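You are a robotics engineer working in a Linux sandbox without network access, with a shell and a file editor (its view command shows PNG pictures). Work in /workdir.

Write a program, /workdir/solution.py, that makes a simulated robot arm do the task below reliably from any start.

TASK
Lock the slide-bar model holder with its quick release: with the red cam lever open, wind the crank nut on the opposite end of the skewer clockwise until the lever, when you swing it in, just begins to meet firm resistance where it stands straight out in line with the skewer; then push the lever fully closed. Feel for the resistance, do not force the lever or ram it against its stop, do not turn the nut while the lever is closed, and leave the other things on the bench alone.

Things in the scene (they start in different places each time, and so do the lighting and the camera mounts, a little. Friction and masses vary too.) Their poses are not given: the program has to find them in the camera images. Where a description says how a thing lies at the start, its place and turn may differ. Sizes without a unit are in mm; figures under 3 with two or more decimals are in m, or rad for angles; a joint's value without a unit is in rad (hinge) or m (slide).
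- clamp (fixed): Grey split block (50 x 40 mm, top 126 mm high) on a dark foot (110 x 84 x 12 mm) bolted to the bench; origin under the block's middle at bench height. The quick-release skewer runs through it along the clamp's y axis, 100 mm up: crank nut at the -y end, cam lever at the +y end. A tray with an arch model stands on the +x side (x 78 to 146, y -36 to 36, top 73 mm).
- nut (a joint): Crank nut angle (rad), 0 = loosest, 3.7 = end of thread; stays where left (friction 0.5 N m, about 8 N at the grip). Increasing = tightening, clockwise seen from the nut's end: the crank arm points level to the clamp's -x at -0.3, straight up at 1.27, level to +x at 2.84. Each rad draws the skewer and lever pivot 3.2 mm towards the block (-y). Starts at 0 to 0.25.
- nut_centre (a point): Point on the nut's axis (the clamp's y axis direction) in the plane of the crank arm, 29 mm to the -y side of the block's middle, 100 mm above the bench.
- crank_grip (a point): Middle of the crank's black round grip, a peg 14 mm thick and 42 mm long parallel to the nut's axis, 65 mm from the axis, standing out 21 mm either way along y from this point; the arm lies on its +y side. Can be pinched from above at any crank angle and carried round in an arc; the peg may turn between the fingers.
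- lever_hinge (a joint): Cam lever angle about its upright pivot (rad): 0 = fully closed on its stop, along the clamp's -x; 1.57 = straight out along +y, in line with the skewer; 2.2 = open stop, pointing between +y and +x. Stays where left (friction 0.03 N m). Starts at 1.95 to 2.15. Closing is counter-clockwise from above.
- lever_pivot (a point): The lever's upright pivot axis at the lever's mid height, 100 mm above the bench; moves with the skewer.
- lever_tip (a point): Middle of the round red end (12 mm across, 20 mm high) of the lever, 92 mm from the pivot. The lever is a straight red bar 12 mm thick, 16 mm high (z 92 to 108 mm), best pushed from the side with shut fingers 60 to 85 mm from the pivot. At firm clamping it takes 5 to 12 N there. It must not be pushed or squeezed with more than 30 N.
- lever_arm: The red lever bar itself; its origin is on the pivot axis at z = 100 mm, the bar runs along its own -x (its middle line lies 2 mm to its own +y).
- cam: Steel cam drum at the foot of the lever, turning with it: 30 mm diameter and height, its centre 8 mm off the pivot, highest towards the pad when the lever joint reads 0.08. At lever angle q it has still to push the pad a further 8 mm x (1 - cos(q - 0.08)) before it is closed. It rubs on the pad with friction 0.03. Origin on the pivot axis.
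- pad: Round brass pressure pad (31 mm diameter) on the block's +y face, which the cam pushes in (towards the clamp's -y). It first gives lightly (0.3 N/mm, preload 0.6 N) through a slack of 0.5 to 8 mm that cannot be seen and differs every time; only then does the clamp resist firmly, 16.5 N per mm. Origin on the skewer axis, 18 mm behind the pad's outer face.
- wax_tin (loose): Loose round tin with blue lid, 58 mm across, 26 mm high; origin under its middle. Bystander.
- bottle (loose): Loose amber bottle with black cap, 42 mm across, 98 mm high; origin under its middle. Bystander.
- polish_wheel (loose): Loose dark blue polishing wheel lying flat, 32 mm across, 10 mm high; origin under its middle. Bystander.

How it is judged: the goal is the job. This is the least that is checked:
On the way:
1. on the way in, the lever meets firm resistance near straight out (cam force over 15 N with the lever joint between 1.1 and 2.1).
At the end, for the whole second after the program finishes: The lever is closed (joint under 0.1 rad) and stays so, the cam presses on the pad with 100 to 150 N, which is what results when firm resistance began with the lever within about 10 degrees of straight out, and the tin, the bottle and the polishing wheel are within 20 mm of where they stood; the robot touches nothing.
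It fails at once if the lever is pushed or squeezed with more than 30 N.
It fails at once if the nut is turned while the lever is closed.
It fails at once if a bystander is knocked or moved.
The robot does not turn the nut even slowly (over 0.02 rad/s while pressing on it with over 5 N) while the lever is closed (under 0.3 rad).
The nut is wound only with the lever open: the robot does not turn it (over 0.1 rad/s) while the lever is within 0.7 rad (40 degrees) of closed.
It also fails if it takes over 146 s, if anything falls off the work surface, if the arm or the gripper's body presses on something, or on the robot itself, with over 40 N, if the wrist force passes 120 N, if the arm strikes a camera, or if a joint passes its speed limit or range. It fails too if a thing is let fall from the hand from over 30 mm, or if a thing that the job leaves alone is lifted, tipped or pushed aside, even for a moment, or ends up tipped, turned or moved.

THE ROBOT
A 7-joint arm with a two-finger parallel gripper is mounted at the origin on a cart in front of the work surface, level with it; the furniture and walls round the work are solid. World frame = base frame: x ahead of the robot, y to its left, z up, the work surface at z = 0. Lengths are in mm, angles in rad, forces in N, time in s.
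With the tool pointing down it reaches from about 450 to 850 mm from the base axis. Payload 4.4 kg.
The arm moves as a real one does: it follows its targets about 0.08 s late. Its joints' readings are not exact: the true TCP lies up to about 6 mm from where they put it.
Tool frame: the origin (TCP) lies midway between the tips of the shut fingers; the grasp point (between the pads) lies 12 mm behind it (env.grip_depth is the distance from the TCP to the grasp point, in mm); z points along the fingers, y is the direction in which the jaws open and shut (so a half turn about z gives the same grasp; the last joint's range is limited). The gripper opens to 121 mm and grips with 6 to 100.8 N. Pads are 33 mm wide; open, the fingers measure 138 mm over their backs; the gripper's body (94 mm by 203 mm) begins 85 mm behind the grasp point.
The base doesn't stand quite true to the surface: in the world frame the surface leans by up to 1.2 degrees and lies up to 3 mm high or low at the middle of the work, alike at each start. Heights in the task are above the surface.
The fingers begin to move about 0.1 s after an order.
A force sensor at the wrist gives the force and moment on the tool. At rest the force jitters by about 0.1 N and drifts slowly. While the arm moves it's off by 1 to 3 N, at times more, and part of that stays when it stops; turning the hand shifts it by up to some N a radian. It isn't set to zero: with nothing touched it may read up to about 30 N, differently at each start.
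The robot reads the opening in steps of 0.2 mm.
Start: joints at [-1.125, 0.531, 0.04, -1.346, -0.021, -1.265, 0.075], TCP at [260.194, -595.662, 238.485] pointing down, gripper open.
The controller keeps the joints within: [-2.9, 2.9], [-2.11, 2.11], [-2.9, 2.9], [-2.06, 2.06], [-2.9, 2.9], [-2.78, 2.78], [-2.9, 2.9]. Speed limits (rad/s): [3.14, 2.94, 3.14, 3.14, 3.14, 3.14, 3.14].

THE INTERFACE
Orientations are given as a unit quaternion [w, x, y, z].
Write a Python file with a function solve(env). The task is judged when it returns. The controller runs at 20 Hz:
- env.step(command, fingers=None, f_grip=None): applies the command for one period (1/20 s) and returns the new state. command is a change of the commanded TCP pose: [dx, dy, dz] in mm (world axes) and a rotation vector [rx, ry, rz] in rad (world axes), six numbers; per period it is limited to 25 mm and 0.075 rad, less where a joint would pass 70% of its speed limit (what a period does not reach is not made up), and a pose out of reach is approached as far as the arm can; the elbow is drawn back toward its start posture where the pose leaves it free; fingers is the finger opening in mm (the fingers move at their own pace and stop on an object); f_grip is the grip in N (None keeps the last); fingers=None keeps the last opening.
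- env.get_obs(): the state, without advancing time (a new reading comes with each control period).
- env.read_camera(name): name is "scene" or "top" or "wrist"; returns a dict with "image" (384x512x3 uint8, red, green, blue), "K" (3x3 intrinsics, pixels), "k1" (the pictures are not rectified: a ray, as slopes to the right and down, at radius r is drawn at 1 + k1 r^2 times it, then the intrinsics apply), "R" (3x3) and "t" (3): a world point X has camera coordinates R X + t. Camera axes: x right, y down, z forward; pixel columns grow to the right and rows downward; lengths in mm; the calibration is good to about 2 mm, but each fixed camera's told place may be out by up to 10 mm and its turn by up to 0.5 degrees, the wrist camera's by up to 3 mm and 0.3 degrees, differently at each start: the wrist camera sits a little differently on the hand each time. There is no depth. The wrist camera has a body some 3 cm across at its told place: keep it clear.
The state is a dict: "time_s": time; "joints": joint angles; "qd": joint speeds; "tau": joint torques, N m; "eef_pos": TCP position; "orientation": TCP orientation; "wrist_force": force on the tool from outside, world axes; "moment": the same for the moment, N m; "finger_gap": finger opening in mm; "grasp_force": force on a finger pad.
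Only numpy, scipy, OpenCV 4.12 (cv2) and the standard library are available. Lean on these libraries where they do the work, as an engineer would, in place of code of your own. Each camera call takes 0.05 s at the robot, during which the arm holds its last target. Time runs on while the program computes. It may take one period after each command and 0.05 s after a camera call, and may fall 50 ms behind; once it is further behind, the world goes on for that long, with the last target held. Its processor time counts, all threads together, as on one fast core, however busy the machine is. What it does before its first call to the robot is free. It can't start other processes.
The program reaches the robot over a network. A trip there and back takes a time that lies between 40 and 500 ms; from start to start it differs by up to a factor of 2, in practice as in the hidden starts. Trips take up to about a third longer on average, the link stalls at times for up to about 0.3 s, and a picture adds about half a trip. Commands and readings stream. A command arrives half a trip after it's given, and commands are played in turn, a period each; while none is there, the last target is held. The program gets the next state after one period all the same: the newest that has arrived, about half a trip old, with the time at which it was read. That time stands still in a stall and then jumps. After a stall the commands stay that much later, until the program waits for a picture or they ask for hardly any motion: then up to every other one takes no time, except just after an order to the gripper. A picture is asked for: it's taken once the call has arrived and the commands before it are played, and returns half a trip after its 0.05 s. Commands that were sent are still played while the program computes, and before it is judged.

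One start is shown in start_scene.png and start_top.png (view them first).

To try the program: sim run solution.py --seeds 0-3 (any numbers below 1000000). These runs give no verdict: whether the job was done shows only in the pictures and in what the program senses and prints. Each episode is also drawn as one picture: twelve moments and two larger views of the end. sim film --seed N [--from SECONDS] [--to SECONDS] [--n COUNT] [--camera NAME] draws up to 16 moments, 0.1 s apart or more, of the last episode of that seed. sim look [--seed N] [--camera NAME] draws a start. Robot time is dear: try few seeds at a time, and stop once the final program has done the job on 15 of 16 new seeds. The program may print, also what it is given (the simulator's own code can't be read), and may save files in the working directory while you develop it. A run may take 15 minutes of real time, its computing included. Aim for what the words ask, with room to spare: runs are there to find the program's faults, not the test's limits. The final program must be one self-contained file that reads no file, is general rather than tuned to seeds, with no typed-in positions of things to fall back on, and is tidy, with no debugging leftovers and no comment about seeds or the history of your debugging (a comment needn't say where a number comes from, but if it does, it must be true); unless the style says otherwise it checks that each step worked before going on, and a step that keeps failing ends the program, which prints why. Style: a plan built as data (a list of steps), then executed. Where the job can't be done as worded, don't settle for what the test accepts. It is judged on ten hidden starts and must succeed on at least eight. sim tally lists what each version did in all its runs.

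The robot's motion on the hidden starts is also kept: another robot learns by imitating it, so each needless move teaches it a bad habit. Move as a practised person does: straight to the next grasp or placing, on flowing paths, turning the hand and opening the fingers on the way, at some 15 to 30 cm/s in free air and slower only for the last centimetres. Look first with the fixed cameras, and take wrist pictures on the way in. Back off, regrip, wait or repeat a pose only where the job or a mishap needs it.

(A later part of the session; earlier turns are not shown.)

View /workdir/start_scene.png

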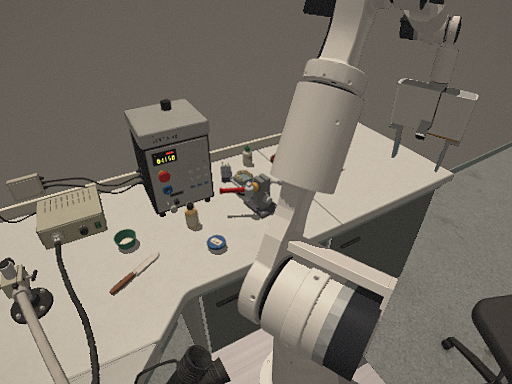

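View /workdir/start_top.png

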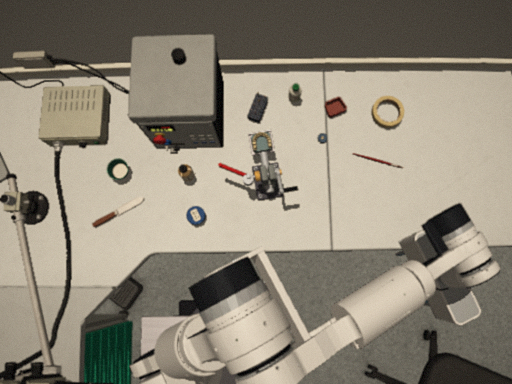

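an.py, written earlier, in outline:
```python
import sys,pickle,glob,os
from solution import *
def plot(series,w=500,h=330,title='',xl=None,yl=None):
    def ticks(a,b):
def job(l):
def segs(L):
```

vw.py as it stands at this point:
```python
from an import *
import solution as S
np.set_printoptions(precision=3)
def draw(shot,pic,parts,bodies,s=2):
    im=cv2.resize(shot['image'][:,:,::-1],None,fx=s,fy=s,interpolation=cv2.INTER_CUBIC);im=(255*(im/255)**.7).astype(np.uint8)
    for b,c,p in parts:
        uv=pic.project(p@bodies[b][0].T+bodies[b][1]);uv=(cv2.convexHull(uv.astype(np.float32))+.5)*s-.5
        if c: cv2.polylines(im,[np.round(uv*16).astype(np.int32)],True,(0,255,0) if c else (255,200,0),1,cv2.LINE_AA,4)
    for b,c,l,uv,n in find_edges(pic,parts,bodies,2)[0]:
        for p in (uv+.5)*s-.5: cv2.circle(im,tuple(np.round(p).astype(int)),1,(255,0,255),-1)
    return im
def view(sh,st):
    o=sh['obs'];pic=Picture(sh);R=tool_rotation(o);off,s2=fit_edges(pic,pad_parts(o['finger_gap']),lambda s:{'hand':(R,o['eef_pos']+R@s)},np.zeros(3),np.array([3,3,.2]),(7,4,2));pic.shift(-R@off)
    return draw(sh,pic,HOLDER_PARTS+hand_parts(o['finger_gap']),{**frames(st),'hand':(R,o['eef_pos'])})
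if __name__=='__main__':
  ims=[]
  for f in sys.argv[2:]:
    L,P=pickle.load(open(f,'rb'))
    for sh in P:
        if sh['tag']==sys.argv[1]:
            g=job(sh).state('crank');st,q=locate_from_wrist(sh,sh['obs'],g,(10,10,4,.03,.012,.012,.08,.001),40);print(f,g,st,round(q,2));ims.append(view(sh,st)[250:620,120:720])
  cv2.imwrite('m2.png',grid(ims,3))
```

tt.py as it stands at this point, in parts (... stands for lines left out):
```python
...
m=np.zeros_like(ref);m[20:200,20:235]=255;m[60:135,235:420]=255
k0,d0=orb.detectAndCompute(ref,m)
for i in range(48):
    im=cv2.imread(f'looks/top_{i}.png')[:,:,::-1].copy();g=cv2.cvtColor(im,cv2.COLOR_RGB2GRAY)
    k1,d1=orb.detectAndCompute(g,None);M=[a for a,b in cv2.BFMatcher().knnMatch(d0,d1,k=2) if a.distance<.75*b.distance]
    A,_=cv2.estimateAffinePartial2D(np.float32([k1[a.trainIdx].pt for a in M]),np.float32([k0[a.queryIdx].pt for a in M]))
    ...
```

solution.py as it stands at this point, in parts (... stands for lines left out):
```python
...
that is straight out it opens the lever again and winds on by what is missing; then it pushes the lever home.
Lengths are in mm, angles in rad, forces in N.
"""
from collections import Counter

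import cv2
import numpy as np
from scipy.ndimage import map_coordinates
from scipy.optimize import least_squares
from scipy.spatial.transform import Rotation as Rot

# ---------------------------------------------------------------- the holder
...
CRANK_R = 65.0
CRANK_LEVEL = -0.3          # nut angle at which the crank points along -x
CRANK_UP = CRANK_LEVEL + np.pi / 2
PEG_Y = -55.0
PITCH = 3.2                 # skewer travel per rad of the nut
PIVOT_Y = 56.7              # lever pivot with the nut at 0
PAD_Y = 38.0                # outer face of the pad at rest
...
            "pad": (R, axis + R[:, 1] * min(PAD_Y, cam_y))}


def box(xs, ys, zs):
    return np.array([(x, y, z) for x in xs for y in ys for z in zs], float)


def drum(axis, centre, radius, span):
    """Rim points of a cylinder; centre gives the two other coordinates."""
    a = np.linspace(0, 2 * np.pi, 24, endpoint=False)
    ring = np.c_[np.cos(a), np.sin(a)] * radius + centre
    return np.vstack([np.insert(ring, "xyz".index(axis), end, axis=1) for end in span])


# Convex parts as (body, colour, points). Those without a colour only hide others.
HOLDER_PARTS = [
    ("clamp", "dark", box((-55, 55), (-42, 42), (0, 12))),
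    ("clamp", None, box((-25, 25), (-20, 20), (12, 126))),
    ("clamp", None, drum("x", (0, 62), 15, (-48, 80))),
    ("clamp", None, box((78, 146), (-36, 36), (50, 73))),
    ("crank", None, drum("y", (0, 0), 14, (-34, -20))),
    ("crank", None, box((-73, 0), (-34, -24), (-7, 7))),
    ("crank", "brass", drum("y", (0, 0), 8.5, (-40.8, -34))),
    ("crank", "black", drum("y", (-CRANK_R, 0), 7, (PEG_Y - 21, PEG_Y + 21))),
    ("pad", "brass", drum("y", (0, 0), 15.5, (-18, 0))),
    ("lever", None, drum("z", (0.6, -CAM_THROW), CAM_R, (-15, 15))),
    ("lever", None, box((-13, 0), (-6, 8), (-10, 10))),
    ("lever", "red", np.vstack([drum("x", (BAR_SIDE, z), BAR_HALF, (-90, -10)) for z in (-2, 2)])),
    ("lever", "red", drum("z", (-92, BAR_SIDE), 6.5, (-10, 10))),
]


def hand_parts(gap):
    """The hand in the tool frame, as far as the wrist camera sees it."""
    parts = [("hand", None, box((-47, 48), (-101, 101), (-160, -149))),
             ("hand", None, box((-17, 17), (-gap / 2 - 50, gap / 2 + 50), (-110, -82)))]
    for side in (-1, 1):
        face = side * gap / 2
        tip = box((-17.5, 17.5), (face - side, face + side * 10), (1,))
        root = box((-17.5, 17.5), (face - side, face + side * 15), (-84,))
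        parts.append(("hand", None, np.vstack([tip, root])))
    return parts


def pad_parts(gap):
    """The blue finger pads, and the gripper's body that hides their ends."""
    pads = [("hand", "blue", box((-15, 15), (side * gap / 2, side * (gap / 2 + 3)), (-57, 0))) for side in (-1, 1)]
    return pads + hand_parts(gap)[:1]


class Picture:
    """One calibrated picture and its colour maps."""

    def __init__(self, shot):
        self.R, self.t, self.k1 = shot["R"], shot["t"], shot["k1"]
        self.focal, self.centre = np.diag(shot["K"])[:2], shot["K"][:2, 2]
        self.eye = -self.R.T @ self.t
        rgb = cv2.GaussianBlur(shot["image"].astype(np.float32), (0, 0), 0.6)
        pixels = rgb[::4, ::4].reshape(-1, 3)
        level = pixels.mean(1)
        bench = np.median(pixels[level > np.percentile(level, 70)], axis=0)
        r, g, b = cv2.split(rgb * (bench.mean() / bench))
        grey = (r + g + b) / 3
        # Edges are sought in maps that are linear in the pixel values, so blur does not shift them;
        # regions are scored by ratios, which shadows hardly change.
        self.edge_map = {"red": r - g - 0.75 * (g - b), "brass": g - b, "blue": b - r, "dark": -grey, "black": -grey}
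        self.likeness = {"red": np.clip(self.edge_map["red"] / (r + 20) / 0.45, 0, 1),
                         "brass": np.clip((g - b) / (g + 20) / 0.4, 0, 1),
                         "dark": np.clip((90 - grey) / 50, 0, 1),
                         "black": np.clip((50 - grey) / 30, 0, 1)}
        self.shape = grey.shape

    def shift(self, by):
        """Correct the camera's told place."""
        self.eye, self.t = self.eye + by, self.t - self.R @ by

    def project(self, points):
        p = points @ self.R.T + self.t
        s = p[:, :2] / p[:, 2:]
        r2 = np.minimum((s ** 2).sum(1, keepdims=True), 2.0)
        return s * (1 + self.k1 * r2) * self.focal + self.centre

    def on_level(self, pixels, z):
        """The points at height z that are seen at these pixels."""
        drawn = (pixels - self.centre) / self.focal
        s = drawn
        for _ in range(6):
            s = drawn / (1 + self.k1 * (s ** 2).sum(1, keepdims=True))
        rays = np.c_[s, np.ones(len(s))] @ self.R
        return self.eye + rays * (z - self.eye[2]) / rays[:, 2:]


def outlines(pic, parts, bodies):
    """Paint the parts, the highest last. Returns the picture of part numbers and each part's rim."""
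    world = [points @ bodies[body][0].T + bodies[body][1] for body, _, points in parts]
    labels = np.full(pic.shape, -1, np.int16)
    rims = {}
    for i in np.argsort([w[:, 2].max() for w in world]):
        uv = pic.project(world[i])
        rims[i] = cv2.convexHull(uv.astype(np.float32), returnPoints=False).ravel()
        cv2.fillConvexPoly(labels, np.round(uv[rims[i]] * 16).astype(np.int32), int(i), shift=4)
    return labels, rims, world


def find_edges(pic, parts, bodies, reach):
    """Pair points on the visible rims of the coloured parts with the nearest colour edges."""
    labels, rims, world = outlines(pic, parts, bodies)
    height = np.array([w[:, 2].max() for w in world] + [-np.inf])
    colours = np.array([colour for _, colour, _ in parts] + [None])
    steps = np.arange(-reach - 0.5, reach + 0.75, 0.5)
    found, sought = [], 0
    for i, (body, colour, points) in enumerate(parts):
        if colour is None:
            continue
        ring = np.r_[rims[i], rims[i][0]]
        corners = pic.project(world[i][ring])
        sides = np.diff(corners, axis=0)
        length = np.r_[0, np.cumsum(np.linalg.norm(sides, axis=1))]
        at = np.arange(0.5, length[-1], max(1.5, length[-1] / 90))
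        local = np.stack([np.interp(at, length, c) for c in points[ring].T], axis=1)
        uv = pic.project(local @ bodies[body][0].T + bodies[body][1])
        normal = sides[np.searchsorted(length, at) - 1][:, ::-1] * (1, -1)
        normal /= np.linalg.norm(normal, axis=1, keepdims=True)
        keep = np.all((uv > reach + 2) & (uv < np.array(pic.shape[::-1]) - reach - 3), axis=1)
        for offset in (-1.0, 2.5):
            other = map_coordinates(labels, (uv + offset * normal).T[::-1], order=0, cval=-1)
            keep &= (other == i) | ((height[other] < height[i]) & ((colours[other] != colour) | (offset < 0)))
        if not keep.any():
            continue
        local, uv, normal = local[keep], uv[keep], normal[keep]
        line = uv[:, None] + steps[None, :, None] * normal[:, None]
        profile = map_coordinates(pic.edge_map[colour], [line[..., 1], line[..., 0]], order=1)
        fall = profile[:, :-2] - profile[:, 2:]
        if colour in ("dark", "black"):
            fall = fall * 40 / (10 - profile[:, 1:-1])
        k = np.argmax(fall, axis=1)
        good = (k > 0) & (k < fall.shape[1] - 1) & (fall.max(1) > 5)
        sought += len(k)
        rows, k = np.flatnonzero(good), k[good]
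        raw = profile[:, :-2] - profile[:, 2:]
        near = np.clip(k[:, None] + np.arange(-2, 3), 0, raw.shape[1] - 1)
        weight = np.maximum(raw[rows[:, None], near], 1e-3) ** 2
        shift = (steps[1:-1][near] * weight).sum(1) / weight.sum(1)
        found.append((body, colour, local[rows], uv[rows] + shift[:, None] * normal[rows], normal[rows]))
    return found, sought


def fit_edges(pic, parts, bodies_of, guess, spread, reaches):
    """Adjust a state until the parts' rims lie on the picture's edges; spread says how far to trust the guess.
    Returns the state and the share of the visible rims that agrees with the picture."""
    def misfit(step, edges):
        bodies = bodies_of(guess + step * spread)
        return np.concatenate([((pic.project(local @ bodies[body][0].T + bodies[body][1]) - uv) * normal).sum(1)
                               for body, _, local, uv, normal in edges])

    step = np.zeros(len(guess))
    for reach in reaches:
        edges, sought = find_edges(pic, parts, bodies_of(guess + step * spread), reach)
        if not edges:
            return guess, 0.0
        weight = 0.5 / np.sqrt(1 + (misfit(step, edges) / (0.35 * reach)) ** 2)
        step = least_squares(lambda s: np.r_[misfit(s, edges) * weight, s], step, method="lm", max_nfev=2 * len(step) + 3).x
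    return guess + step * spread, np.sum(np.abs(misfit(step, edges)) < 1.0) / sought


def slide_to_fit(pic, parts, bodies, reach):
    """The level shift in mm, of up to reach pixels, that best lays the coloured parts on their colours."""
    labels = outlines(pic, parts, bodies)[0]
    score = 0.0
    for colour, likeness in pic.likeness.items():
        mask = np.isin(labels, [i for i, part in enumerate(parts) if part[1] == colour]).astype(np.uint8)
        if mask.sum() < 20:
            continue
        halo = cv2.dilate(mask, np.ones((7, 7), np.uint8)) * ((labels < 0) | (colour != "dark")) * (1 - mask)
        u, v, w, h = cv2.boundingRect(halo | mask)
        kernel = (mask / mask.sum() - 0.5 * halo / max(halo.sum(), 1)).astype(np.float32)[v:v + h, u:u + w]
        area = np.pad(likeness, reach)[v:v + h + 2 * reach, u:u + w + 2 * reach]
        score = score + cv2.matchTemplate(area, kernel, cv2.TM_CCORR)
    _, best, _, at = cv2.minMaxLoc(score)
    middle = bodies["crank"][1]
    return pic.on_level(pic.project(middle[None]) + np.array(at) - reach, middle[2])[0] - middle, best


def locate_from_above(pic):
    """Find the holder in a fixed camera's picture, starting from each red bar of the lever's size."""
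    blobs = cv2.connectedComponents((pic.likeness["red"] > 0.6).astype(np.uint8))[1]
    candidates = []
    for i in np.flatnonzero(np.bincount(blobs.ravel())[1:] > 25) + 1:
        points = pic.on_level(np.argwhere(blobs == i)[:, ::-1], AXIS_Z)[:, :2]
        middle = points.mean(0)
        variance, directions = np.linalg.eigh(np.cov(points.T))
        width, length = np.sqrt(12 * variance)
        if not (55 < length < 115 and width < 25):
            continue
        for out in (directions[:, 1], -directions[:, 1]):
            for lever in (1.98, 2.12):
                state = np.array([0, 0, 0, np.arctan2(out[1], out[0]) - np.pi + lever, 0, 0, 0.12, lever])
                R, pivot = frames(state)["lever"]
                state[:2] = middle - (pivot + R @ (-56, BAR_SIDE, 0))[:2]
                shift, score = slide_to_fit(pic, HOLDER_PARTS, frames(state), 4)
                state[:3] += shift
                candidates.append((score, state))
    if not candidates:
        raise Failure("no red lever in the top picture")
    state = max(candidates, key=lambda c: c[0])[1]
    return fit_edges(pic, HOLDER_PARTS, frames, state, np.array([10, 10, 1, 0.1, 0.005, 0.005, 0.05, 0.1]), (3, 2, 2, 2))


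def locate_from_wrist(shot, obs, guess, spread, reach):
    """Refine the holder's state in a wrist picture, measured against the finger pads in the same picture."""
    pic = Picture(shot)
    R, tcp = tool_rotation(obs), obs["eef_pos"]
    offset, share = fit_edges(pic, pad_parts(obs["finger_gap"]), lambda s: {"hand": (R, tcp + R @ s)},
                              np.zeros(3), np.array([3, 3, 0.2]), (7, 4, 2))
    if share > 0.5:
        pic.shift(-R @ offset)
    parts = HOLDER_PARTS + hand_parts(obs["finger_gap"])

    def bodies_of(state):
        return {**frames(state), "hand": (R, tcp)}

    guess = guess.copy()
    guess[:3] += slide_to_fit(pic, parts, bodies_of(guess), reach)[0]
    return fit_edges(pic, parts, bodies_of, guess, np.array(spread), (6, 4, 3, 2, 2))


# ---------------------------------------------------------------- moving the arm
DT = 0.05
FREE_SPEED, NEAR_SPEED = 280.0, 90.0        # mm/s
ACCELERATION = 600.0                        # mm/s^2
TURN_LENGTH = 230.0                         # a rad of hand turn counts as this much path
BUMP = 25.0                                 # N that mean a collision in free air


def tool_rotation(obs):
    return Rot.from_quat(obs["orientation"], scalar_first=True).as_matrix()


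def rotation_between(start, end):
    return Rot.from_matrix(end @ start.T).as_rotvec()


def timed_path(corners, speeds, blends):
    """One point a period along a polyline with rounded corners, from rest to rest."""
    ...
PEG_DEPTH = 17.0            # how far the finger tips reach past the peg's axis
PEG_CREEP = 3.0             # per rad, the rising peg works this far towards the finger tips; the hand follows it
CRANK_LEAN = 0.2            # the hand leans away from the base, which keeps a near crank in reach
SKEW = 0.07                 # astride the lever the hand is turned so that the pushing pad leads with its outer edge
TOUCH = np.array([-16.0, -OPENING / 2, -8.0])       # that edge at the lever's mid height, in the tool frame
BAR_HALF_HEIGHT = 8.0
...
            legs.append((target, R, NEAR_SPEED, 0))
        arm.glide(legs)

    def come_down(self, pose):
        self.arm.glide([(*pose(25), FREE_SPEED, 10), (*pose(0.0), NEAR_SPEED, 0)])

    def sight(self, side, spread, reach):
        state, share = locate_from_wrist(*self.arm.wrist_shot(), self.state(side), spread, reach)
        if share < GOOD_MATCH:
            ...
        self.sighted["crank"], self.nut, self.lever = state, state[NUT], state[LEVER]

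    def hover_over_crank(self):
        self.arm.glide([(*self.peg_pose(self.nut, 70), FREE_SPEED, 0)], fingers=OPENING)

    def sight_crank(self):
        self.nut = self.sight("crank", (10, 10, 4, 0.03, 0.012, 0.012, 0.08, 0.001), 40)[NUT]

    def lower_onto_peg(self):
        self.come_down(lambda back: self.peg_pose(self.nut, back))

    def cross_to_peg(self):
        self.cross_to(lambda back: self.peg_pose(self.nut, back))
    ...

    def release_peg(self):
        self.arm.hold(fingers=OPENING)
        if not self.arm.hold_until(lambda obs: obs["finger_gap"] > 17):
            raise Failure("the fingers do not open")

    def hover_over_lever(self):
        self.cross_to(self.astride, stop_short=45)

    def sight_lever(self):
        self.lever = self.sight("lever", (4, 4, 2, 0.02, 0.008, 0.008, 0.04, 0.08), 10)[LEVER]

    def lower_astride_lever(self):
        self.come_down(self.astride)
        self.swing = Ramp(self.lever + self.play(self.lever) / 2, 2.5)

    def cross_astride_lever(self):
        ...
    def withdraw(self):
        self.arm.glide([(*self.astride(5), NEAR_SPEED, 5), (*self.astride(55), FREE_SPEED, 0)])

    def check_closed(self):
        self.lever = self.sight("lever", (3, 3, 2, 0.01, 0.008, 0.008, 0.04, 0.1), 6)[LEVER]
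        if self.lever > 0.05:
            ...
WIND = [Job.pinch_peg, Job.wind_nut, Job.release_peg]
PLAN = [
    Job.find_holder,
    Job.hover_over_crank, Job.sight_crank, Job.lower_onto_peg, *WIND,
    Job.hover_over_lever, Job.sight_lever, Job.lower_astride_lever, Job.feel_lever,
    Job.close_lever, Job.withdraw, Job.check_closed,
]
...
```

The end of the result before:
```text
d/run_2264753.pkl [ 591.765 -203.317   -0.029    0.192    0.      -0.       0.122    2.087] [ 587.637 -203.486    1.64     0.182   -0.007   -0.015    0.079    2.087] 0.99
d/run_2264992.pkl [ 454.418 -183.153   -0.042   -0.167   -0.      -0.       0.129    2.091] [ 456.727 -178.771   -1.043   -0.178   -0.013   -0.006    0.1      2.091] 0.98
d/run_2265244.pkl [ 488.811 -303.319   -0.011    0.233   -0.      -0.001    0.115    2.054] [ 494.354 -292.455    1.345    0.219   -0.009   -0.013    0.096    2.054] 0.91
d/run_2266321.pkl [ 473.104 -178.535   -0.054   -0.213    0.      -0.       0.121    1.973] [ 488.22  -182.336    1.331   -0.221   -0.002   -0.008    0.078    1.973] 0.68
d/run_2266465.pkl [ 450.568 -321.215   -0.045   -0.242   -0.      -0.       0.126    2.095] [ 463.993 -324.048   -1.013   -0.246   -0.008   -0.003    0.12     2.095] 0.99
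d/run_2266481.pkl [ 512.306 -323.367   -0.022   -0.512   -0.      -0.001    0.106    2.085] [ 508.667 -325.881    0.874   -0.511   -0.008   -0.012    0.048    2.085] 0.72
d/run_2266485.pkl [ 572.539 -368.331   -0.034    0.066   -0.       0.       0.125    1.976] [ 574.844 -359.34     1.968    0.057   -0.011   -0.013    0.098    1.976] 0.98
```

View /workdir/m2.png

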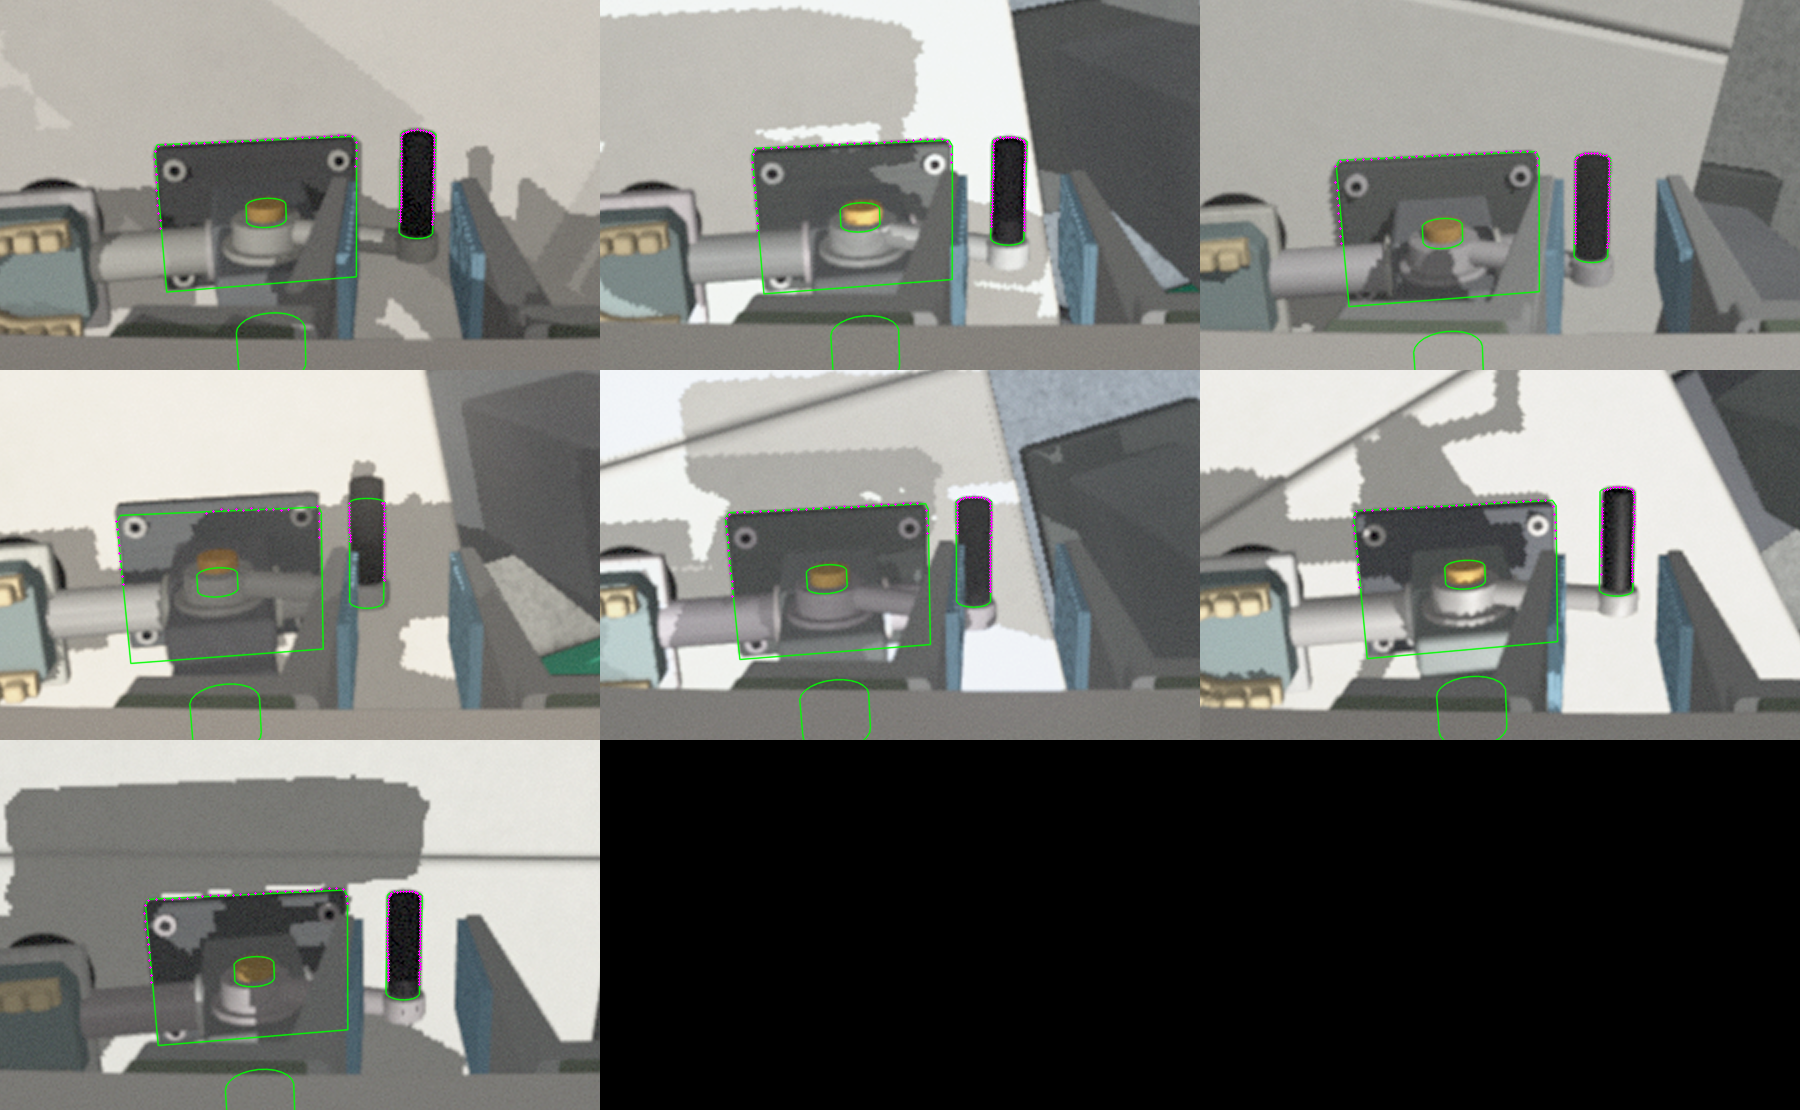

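```bash
cd /workdir; cp solution.py old1.py; python3 - <<'E'
s=open('solution.py').read()
a=s.index('def box(');b=s.index('# ---------------------------------------------------------------- moving the arm')
s=s[:a]+'''def box(xs, ys, zs):
    return np.array([(x, y, z) for x in xs for y in ys for z in zs], float)


def drum(axis, centre, radius, span):
    """Rim points of a cylinder; centre gives the two other coordinates."""
    a = np.linspace(0, 2 * np.pi, 24, endpoint=False)
    ring = np.c_[np.cos(a), np.sin(a)] * radius + centre
    return np.vstack([np.insert(ring, "xyz".index(axis), end, axis=1) for end in span])


class Part:
    """A convex piece of a rigid body. Its outline is sought by its colour; without one it only hides others."""

    def __init__(self, body, colour, *points):
        self.body, self.colour, self.points = body, colour, np.vstack(points)
        self.planes = np.unique(ConvexHull(self.points).equations.round(4), axis=0)

    def lies_between(self, eye, points, margin):
        """Which of the lines from eye to points pass within about margin of this part, in its body's frame."""
        outside = self.planes[:, :3] @ eye + self.planes[:, 3] - margin
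        closing = (eye - points) @ self.planes[:, :3].T + 1e-9
        crossing = outside / closing
        enters = np.where(closing > 0, crossing, 0).max(1)
        leaves = np.where(closing < 0, crossing, 1).min(1)
        return enters < leaves


HOLDER_PARTS = [
    Part("clamp", "dark", box((-55, 55), (-42, 42), (0, 12))),                      # foot
    Part("clamp", None, box((-25, 25), (-20, 20), (12, 126))),                      # block
    Part("clamp", None, drum("x", (0, 62), 15, (-48, 80))),                         # slide bar
    Part("clamp", None, box((78, 146), (-36, 36), (50, 73))),                       # tray
    Part("crank", None, drum("y", (0, 0), 14, (-34, -20))),                         # hub
    Part("crank", None, box((-73, 0), (-34, -24), (-7, 7))),                        # crank arm
    Part("crank", "brass", drum("y", (0, 0), 8.5, (-40.8, -34))),                   # nut cap
    Part("crank", "dark", drum("y", (-CRANK_R, 0), 7, (PEG_Y - 21, PEG_Y + 21))),   # peg
    Part("pad", "brass", drum("y", (0, 0), 15.5, (-18, 0))),
    Part("lever", None, drum("z", (0.6, -CAM_THROW), CAM_R, (-15, 15))),            # cam
    Part("lever", None, box((-13, 0), (-6, 8), (-10, 10))),                         # root of the bar
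    Part("lever", "red", *(drum("x", (BAR_SIDE, z), BAR_HALF, (-92, -10)) for z in (-2, 2))),
    Part("lever", "red", drum("z", (-92, BAR_SIDE), 6.5, (-10, 10))),               # tip
]
GRIPPER_BODY = Part("hand", None, box((-47, 47), (-101, 101), (-160, -149)))


def hand_parts(gap):
    """What of the hand hides things from the wrist camera, in the tool frame."""
    carriers = Part("hand", None, box((-16, 16), (-gap / 2 - 50, gap / 2 + 50), (-110, -82)))
    fingers = [Part("hand", None, box((-17, 17), (side * gap / 2, side * (gap / 2 + 9)), (0,)),
                    box((-17, 17), (side * gap / 2, side * (gap / 2 + 14)), (-84,))) for side in (-1, 1)]
    return [GRIPPER_BODY, carriers, *fingers]


def pad_parts(gap):
    """The blue finger pads, and the gripper's body that hides their ends."""
    pads = [Part("hand", "blue", box((-15, 15), (side * gap / 2, side * (gap / 2 + 3)), (-57, 0))) for side in (-1, 1)]
    return [GRIPPER_BODY, *pads]


# ---------------------------------------------------------------- seeing
# Points along a part's visible outline: in its body's frame, in the picture, and the way out of it there.
Rim = namedtuple("Rim", "part points pixels normals")


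class Picture:
    """One calibrated picture and its colour maps."""

    def __init__(self, shot):
        self.R, self.t, self.k1 = shot["R"], shot["t"], shot["k1"]
        self.focal, self.centre = np.diag(shot["K"])[:2], shot["K"][:2, 2]
        self.eye = -self.R.T @ self.t
        rgb = cv2.GaussianBlur(shot["image"].astype(np.float32), (0, 0), 0.6)
        pixels = rgb[::4, ::4].reshape(-1, 3)
        level = pixels.mean(1)
        bench = np.median(pixels[level > np.percentile(level, 70)], axis=0)
        r, g, b = cv2.split(rgb * (bench.mean() / bench))
        # The maps are linear in the pixel values, so blur does not shift their edges.
        self.maps = {"red": r - g - 0.75 * (g - b), "brass": g - b, "blue": b - r, "dark": -(r + g + b) / 3}
        self.red_areas = self.maps["red"] > 0.27 * (r + 20)
        self.size = np.array(r.shape[::-1])

    def shift(self, by):
        """Correct the camera's told place."""
        self.eye, self.t = self.eye + by, self.t - self.R @ by

    def project(self, points, frame):
        """Pixels of points given in a body's frame."""
        p = (points @ frame[0].T + frame[1]) @ self.R.T + self.t
        s = p[:, :2] / p[:, 2:]
        r2 = np.minimum((s ** 2).sum(1, keepdims=True), 2.0)
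        return s * (1 + self.k1 * r2) * self.focal + self.centre

    def on_level(self, pixels, z):
        """The points at height z that are seen at these pixels."""
        drawn = (pixels - self.centre) / self.focal
        s = drawn
        for _ in range(6):
            s = drawn / (1 + self.k1 * (s ** 2).sum(1, keepdims=True))
        rays = np.c_[s, np.ones(len(s))] @ self.R
        return self.eye + rays * (z - self.eye[2]) / rays[:, 2:]


def visible_rims(pic, parts, bodies):
    """The outlines of the coloured parts, where no other part hides them or continues their colour."""
    rims = []
    for part in (p for p in parts if p.colour):
        frame = bodies[part.body]
        corners = pic.project(part.points, frame)
        ring = cv2.convexHull(corners.astype(np.float32), returnPoints=False).ravel()
        ring = np.r_[ring, ring[0]]
        sides = np.diff(corners[ring], axis=0)
        length = np.r_[0, np.cumsum(np.linalg.norm(sides, axis=1))]
        at = np.arange(0.5, length[-1], max(1.5, length[-1] / 100))
        points = np.stack([np.interp(at, length, c) for c in part.points[ring].T], axis=1)
        pixels = pic.project(points, frame)
        normals = sides[np.searchsorted(length, at) - 1][:, ::-1] * (1, -1)
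        normals /= np.linalg.norm(normals, axis=1, keepdims=True)
        seen = np.all((pixels > 5) & (pixels < pic.size - 6), axis=1)
        world = points @ frame[0].T + frame[1]
        for other in parts:
            if other is not part:
                R, origin = bodies[other.body]
                merges = other.colour == part.colour and other.body == part.body
                ends = world + 0.2 * (world - pic.eye) if merges else world
                seen &= ~other.lies_between((pic.eye - origin) @ R, (ends - origin) @ R, 1.0)
        if seen.any():
            rims.append(Rim(part, points[seen], pixels[seen], normals[seen]))
    return rims


def nearest_edges(pic, rim, reach):
    """The rim with its pixels moved to the strongest edge of its colour within reach, where there is one."""
    steps = np.arange(-reach - 0.5, reach + 0.75, 0.5)
    lines = rim.pixels[:, None] + steps[None, :, None] * rim.normals[:, None]
    profile = map_coordinates(pic.maps[rim.part.colour], [lines[..., 1], lines[..., 0]], order=1, mode="nearest")
    fall = profile[:, :-2] - profile[:, 2:]
    # Weighing by darkness prefers a dark part's own edge to that of a shadow beside it.
    strength = fall * 40 / (10 - profile[:, 1:-1]) if rim.part.colour == "dark" else fall
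    peak = strength.argmax(1)
    rows = np.flatnonzero((peak > 0) & (peak < fall.shape[1] - 1) & (strength.max(1) > 3))
    near = np.clip(peak[rows, None] + np.arange(-2, 3), 0, fall.shape[1] - 1)
    weight = np.maximum(fall[rows[:, None], near], 1e-3) ** 2
    shift = (steps[1:-1][near] * weight).sum(1) / weight.sum(1)
    return Rim(rim.part, rim.points[rows], rim.pixels[rows] + shift[:, None] * rim.normals[rows], rim.normals[rows])


def fit_edges(pic, parts, bodies_of, guess, spread, reaches):
    """Adjust a state until the parts' rims lie on the picture's edges; spread says how far to trust the guess.
    Returns the state and the share of the visible rims that the picture bears out."""
    def misfit(step, edges):
        bodies = bodies_of(guess + step * spread)
        return np.concatenate([((pic.project(e.points, bodies[e.part.body]) - e.pixels) * e.normals).sum(1)
                               for e in edges])

    step = np.zeros(len(guess))
    for reach in reaches:
        rims = visible_rims(pic, parts, bodies_of(guess + step * spread))
        if not rims:
            return guess, 0.0
        edges = [nearest_edges(pic, rim, reach) for rim in rims]
        weight = 0.5 / np.sqrt(1 + (misfit(step, edges) / (0.35 * reach)) ** 2)
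        step = least_squares(lambda s: np.r_[misfit(s, edges) * weight, s], step, max_nfev=3).x
    agreeing = np.sum(np.abs(misfit(step, edges)) < 1.0)
    return guess + step * spread, agreeing / sum(len(rim.points) for rim in rims)


def likely_shifts(pic, parts, bodies, reach):
    """Level shifts of the holder, of up to reach pixels, that lay its rims on edges of their colours; best first."""
    span = 2 * reach + 1
    score = np.zeros((span, span), np.float32)
    for rim in visible_rims(pic, parts, bodies):
        corner = np.round(rim.pixels).astype(int)
        low, high = corner.min(0), corner.max(0) + span
        area = np.pad(pic.maps[rim.part.colour], reach, mode="edge")[low[1]:high[1], low[0]:high[0]]
        down, right = np.gradient(cv2.GaussianBlur(area, (0, 0), 1.2))
        scale = np.hypot(down, right) + 2.0
        down, right = down / scale, right / scale
        for (u, v), (nu, nv) in zip(corner - low, rim.normals):
            score -= (nu * right[v:v + span, u:u + span] + nv * down[v:v + span, u:u + span]) / np.sqrt(len(corner))
    peaks = np.argwhere(score == cv2.dilate(score, np.ones((7, 7), np.uint8)))
    peaks = peaks[np.argsort(-score[tuple(peaks.T)])]
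    middle = bodies["crank"][1]
    return pic.on_level(pic.project(np.zeros((1, 3)), bodies["crank"]) + peaks[:, ::-1] - reach, middle[2]) - middle


def best_fit(pic, parts, bodies_of, guesses, spread, reaches):
    """Fit the guesses in turn until one is borne out beyond doubt; else the best of them."""
    best = None, 0.0
    for guess in guesses:
        fit = fit_edges(pic, parts, bodies_of, guess, np.array(spread), reaches)
        best = max(fit, best, key=lambda f: f[1])
        if best[1] > 0.88:
            break
    return best


def locate_from_above(pic):
    """Find the holder in the top picture, starting from each red bar of the lever's size."""
    blobs = cv2.connectedComponents(pic.red_areas.astype(np.uint8))[1]
    guesses = []
    for i in np.flatnonzero(np.bincount(blobs.ravel())[1:] > 25) + 1:
        points = pic.on_level(np.argwhere(blobs == i)[:, ::-1], AXIS_Z)[:, :2]
        variance, directions = np.linalg.eigh(np.cov(points.T))
        width, length = np.sqrt(12 * np.abs(variance))
        if not (55 < length < 115 and width < 25):
            continue
        for lever, sign in product((2.05, 1.98, 2.12), (1, -1)):
            dx, dy = sign * directions[:, 1]
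            state = np.array([0, 0, 0, np.arctan2(-dy, -dx) + lever, 0, 0, NUT_AT_START, lever])
            R, pivot = frames(state)["lever"]
            state[:2] = points.mean(0) - (pivot + R @ (-56, BAR_SIDE, 0))[:2]
            guesses.append(state)

    def shifted():
        for state in guesses:
            yield state + np.r_[likely_shifts(pic, HOLDER_PARTS, frames(state), 4)[0], np.zeros(5)]

    return best_fit(pic, HOLDER_PARTS, frames, shifted(), (10, 10, 1, 0.1, 0.005, 0.005, 0.02, 0.1), (3, 2, 2, 2))


def locate_from_wrist(shot, obs, guess, spread, reach):
    """Refine the holder's state in a wrist picture, measured against the finger pads in the same picture."""
    pic = Picture(shot)
    R, tcp = tool_rotation(obs), obs["eef_pos"]
    offset, share = fit_edges(pic, pad_parts(obs["finger_gap"]), lambda s: {"hand": (R, tcp + R @ s)},
                              np.zeros(3), np.array([3, 3, 0.2]), (7, 4, 2))
    if share > 0.5:
        pic.shift(-R @ offset)
    parts = HOLDER_PARTS + hand_parts(obs["finger_gap"])

    def bodies_of(state):
        return {**frames(state), "hand": (R, tcp)}

    guesses = [guess + np.r_[shift, np.zeros(5)] for shift in likely_shifts(pic, parts, bodies_of(guess), reach)[:3]]
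    return best_fit(pic, parts, bodies_of, guesses, spread, (5, 4, 3, 2, 2))


'''+s[b:]
s=s.replace('from collections import Counter\n','from collections import Counter, namedtuple\nfrom itertools import product\n').replace('from scipy.spatial.transform','from scipy.spatial import ConvexHull\nfrom scipy.spatial.transform')
s=s.replace('PEG_Y = -55.0\n','NUT_AT_START = 0.125        # the middle of its range\nPEG_Y = -55.0\n')
s=s.replace('''        self.arm.glide([(*self.peg_pose(self.nut, 70), FREE_SPEED, 0)], fingers=OPENING)
''','''        """Come in with the hand still slanted, so that the camera sees how high the peg stands."""
        peg, _ = self.peg_pose(self.nut, PEG_DEPTH)
        R = frames(self.state("crank"))["clamp"][0] @ turn("x", SIGHTING_SLANT) @ turn("z", -np.pi / 2) @ DOWN
        self.arm.glide([(peg + R @ (-32, 0, -70), R, FREE_SPEED, 0)], fingers=OPENING)
''')
s=s.replace('SKEW = 0.07 ','SIGHTING_SLANT = 0.35\nSKEW = 0.07 ')
s=s.replace('''        self.come_down(lambda back: self.peg_pose(self.nut, back))
''','''        self.arm.glide([(*self.peg_pose(self.nut, 45), FREE_SPEED, 16), (*self.peg_pose(self.nut), NEAR_SPEED, 0)])
''')
s=s.replace('''    def come_down(self, pose):
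        self.arm.glide([(*pose(25), FREE_SPEED, 10), (*pose(0.0), NEAR_SPEED, 0)])

''','').replace('''        self.come_down(self.astride)
''','''        self.arm.glide([(*self.astride(25), FREE_SPEED, 10), (*self.astride(), NEAR_SPEED, 0)])
''')
s=s.replace('lambda obs: obs["finger_gap"] > 17)','lambda obs: obs["finger_gap"] > 17 and obs["grasp_force"] < 1)')
open('solution.py','w').write(s)
E
cat > vw.py <<'E'
from an import *
import time
np.set_printoptions(precision=3)
def draw(shot,pic,parts,bodies,s=2):
    im=cv2.resize(shot['image'][:,:,::-1],None,fx=s,fy=s,interpolation=cv2.INTER_CUBIC);im=(255*(im/255)**.7).astype(np.uint8)
    for r in visible_rims(pic,parts,bodies):
        e=nearest_edges(pic,r,2);ok={tuple(p) for p,uv,n in zip(e.points,e.pixels,e.normals) if abs((pic.project(p[None],bodies[r.part.body])[0]-uv)@n)<1}
        for q,p in zip(r.points,(r.pixels+.5)*s-.5): cv2.circle(im,tuple(np.round(p).astype(int)),1,(0,255,0) if tuple(q) in ok else (255,0,255),-1)
    return im
def view(sh,st):
    o=sh['obs'];pic=Picture(sh);R=tool_rotation(o);off,s2=fit_edges(pic,pad_parts(o['finger_gap']),lambda s:{'hand':(R,o['eef_pos']+R@s)},np.zeros(3),np.array([3,3,.2]),(7,4,2));pic.shift(-R@off)
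    return draw(sh,pic,HOLDER_PARTS+hand_parts(o['finger_gap']),{**frames(st),'hand':(R,o['eef_pos'])}),off,s2
A={'sight_crank':('crank',(10,10,4,.03,.012,.012,.08,.001),40),'sight_lever':('lever',(4,4,2,.02,.008,.008,.04,.08),10),'check_closed':('lever',(3,3,2,.01,.008,.008,.04,.1),6)}
if __name__=='__main__':
  ims=[]
  for tag in sys.argv[1].split(','):
   for f in sys.argv[2:]:
    L,P=pickle.load(open(f,'rb'))
    for sh in P:
        if sh['tag']==tag:
            a=A[tag];g=job(sh).state(a[0]);t=time.time();st,q=locate_from_wrist(sh,sh['obs'],g,*a[1:]);t=time.time()-t;im,off,s2=view(sh,st);print(f[6:13],tag,st,round(q,2),'%.2fs'%t,off,round(s2,2));ims.append(cv2.resize(im[:600,100:900],None,fx=.6,fy=.6,interpolation=cv2.INTER_AREA))
  cv2.imwrite('m2.png',grid(ims,4))
E
python3 vw.py sight_crank,sight_lever,check_closed $(ls d/run_* | tail -n +2)
cat > tt.py <<'E'
from vw import *
D=pickle.load(open(glob.glob('d/start*')[0],'rb'));c=D['top'];out=[]
for i in range(48):
    im=cv2.imread(f'looks/top_{i}.png')[:,:,::-1].copy();t=time.time();s,q=locate_from_above(Picture(dict(c,image=im)));out.append((i,round(float(q),2),round(float(s[3]),2),round(float(s[7]),2),round(time.time()-t,2)))
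print(out)
E
python3 tt.py
```

View /workdir/m2.png

```text
2264753 sight_crank [ 587.738 -203.452    1.465    0.18    -0.004   -0.016    0.084    2.087] 0.99 0.06s [-0.249 -1.029 -0.043] 1.0
2264992 sight_crank [ 456.76  -178.575   -2.133   -0.181   -0.009   -0.013    0.141    2.091] 0.96 0.07s [ 1.496  1.926 -0.013] 0.99
2265244 sight_crank [ 494.541 -292.462    1.155    0.217   -0.007   -0.015    0.107    2.054] 0.95 0.07s [ 0.28   0.991 -0.012] 0.99
2266321 sight_crank [ 486.467 -190.236   -0.242   -0.21    -0.005   -0.015    0.073    1.973] 0.97 0.06s [-0.663 -1.162 -0.006] 0.99
2266465 sight_crank [ 464.236 -323.834   -2.352   -0.249   -0.006   -0.011    0.157    2.095] 0.98 0.06s [1.494 0.537 0.043] 0.97
2266481 sight_crank [ 508.759 -325.833    0.5     -0.512   -0.007   -0.014    0.054    2.085] 0.77 0.14s [-2.08   1.505 -0.001] 0.99
2266485 sight_crank [ 574.928 -359.196    1.259    0.055   -0.008   -0.016    0.111    1.976] 0.97 0.06s [ 0.084  0.362 -0.026] 1.0
2264753 sight_lever [ 589.992 -207.691    3.132    0.191   -0.009   -0.017    1.068    2.076] 0.93 0.07s [-0.303 -0.597 -0.047] 0.98
2264992 sight_lever [ 457.626 -181.768   -1.755   -0.175   -0.012   -0.014    1.078    2.074] 0.9 0.06s [ 1.775  2.091 -0.009] 0.99
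2265244 sight_lever [ 496.345 -296.173    1.456    0.223   -0.012   -0.016    1.05     2.039] 0.94 0.06s [ 0.197  1.207 -0.025] 0.91
2266465 sight_lever [ 467.23  -327.34    -2.27    -0.242   -0.012   -0.011    1.275    2.06 ] 0.89 0.06s [1.865 1.104 0.04 ] 0.96
2266481 sight_lever [ 510.681 -328.325    1.015   -0.508   -0.011   -0.013    1.307    2.083] 0.92 0.07s [-1.463  1.863  0.018] 0.98
2266485 sight_lever [ 576.881 -362.903    2.771    0.064   -0.015   -0.016    1.234    1.971] 0.8 0.06s [ 0.477  1.131 -0.022] 1.0
2264753 check_closed [ 588.57  -205.417    2.96     0.191   -0.007   -0.02     3.433    0.   ] 0.67 0.06s [ 0.377 -0.757 -0.051] 0.92
2264992 check_closed [ 456.94  -180.033   -0.931   -0.171   -0.007   -0.016    2.869   -0.008] 0.69 0.07s [ 1.53   2.168 -0.   ] 1.0
2265244 check_closed [ 495.694 -293.706    1.314    0.226   -0.004   -0.021    2.33    -0.006] 0.89 0.07s [ 0.905  1.144 -0.031] 0.99
2266465 check_closed [ 464.481 -326.415   -1.657   -0.238   -0.01    -0.011    3.124   -0.008] 0.8 0.07s [2.034 0.567 0.026] 0.9
2266481 check_closed [ 509.314 -327.115    0.083   -0.51    -0.009   -0.019    2.369   -0.004] 0.87 0.07s [-1.38   1.195 -0.01 ] 0.99
2266485 check_closed [ 576.709 -360.819    3.027    0.067   -0.008   -0.02     1.97    -0.007] 0.87 0.07s [ 0.626  0.862 -0.034] 1.0
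[(0, 0.96, -0.23, 2.1, 0.25), (1, 0.89, -0.18, 1.98, 0.24), (2, 0.8, -0.5, 2.06, 0.42), (3, 0.89, 0.08, 1.96, 0.31), (4, 0.9, -0.18, 2.06, 0.24), (5, 0.85, -0.2, 2.12, 0.43), (6, 0.9, 0.31, 2.0, 0.24), (7, 0.93, 0.18, 2.04, 0.25), (8, 0.89, -0.15, 2.04, 0.23), (9, 0.84, 0.21, 2.01, 0.39), (10, 0.91, -0.3, 2.13, 0.39), (11, 0.87, -0.18, 2.1, 0.4), (12, 0.85, -0.07, 2.15, 0.4), (13, 0.93, -0.07, 2.09, 0.04), (14, 0.93, 0.09, 2.06, 0.24), (15, 0.98, 0.14, 2.12, 0.24), (16, 0.83, 0.5, 2.1, 0.41), (17, 0.97, 0.18, 1.97, 0.23), (18, 0.88, -0.01, 2.01, 0.24), (19, 0.89, 0.03, 2.08, 0.24), (20, 0.95, 0.24, 2.03, 0.04), (21, 0.85, -0.18, 2.12, 0.41), (22, 0.79, 0.1, 2.01, 0.41), (23, 0.9, -0.08, 2.06, 0.24), (24, 0.95, -0.2, 2.07, 0.24), (25, 0.89, -0.2, 1.97, 0.11), (26, 0.95, -0.72, 2.01, 0.28), (27, 0.83, -0.2, 2.14, 0.4), (28, 0.89, 0.26, 2.06, 0.3), (29, 0.89, -0.11, 1.98, 0.31), (30, 0.93, -0.57, 2.07, 0.27), (31, 0.78, 0.31, 2.01, 0.4), (32, 0.94, 0.21, 2.08, 0.37), (33, 0.89, -0.11, 2.02, 0.32), (34, 0.89, 0.11, 2.08, 0.24), (35, 0.9, 0.17, 2.11, 0.05), (36, 0.9, -0.34, 2.01, 0.25), (37, 0.85, -0.27, 1.97, 0.41), (38, 0.96, 0.07, 2.05, 0.04), (39, 0.86, -0.15, 2.08, 0.41), (40, 0.98, -0.47, 2.09, 0.08), (41, 0.92, 0.15, 2.07, 0.04), (42, 0.93, 0.12, 2.06, 0.05), (43, 0.8, -0.33, 2.05, 0.62), (44, 0.92, 0.19, 2.06, 0.24), (45, 0.94, -0.28, 2.08, 0.27), (46, 0.95, 0.27, 2.08, 0.25), (47, 0.96, 0.33, 1.98, 0.31)]
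```

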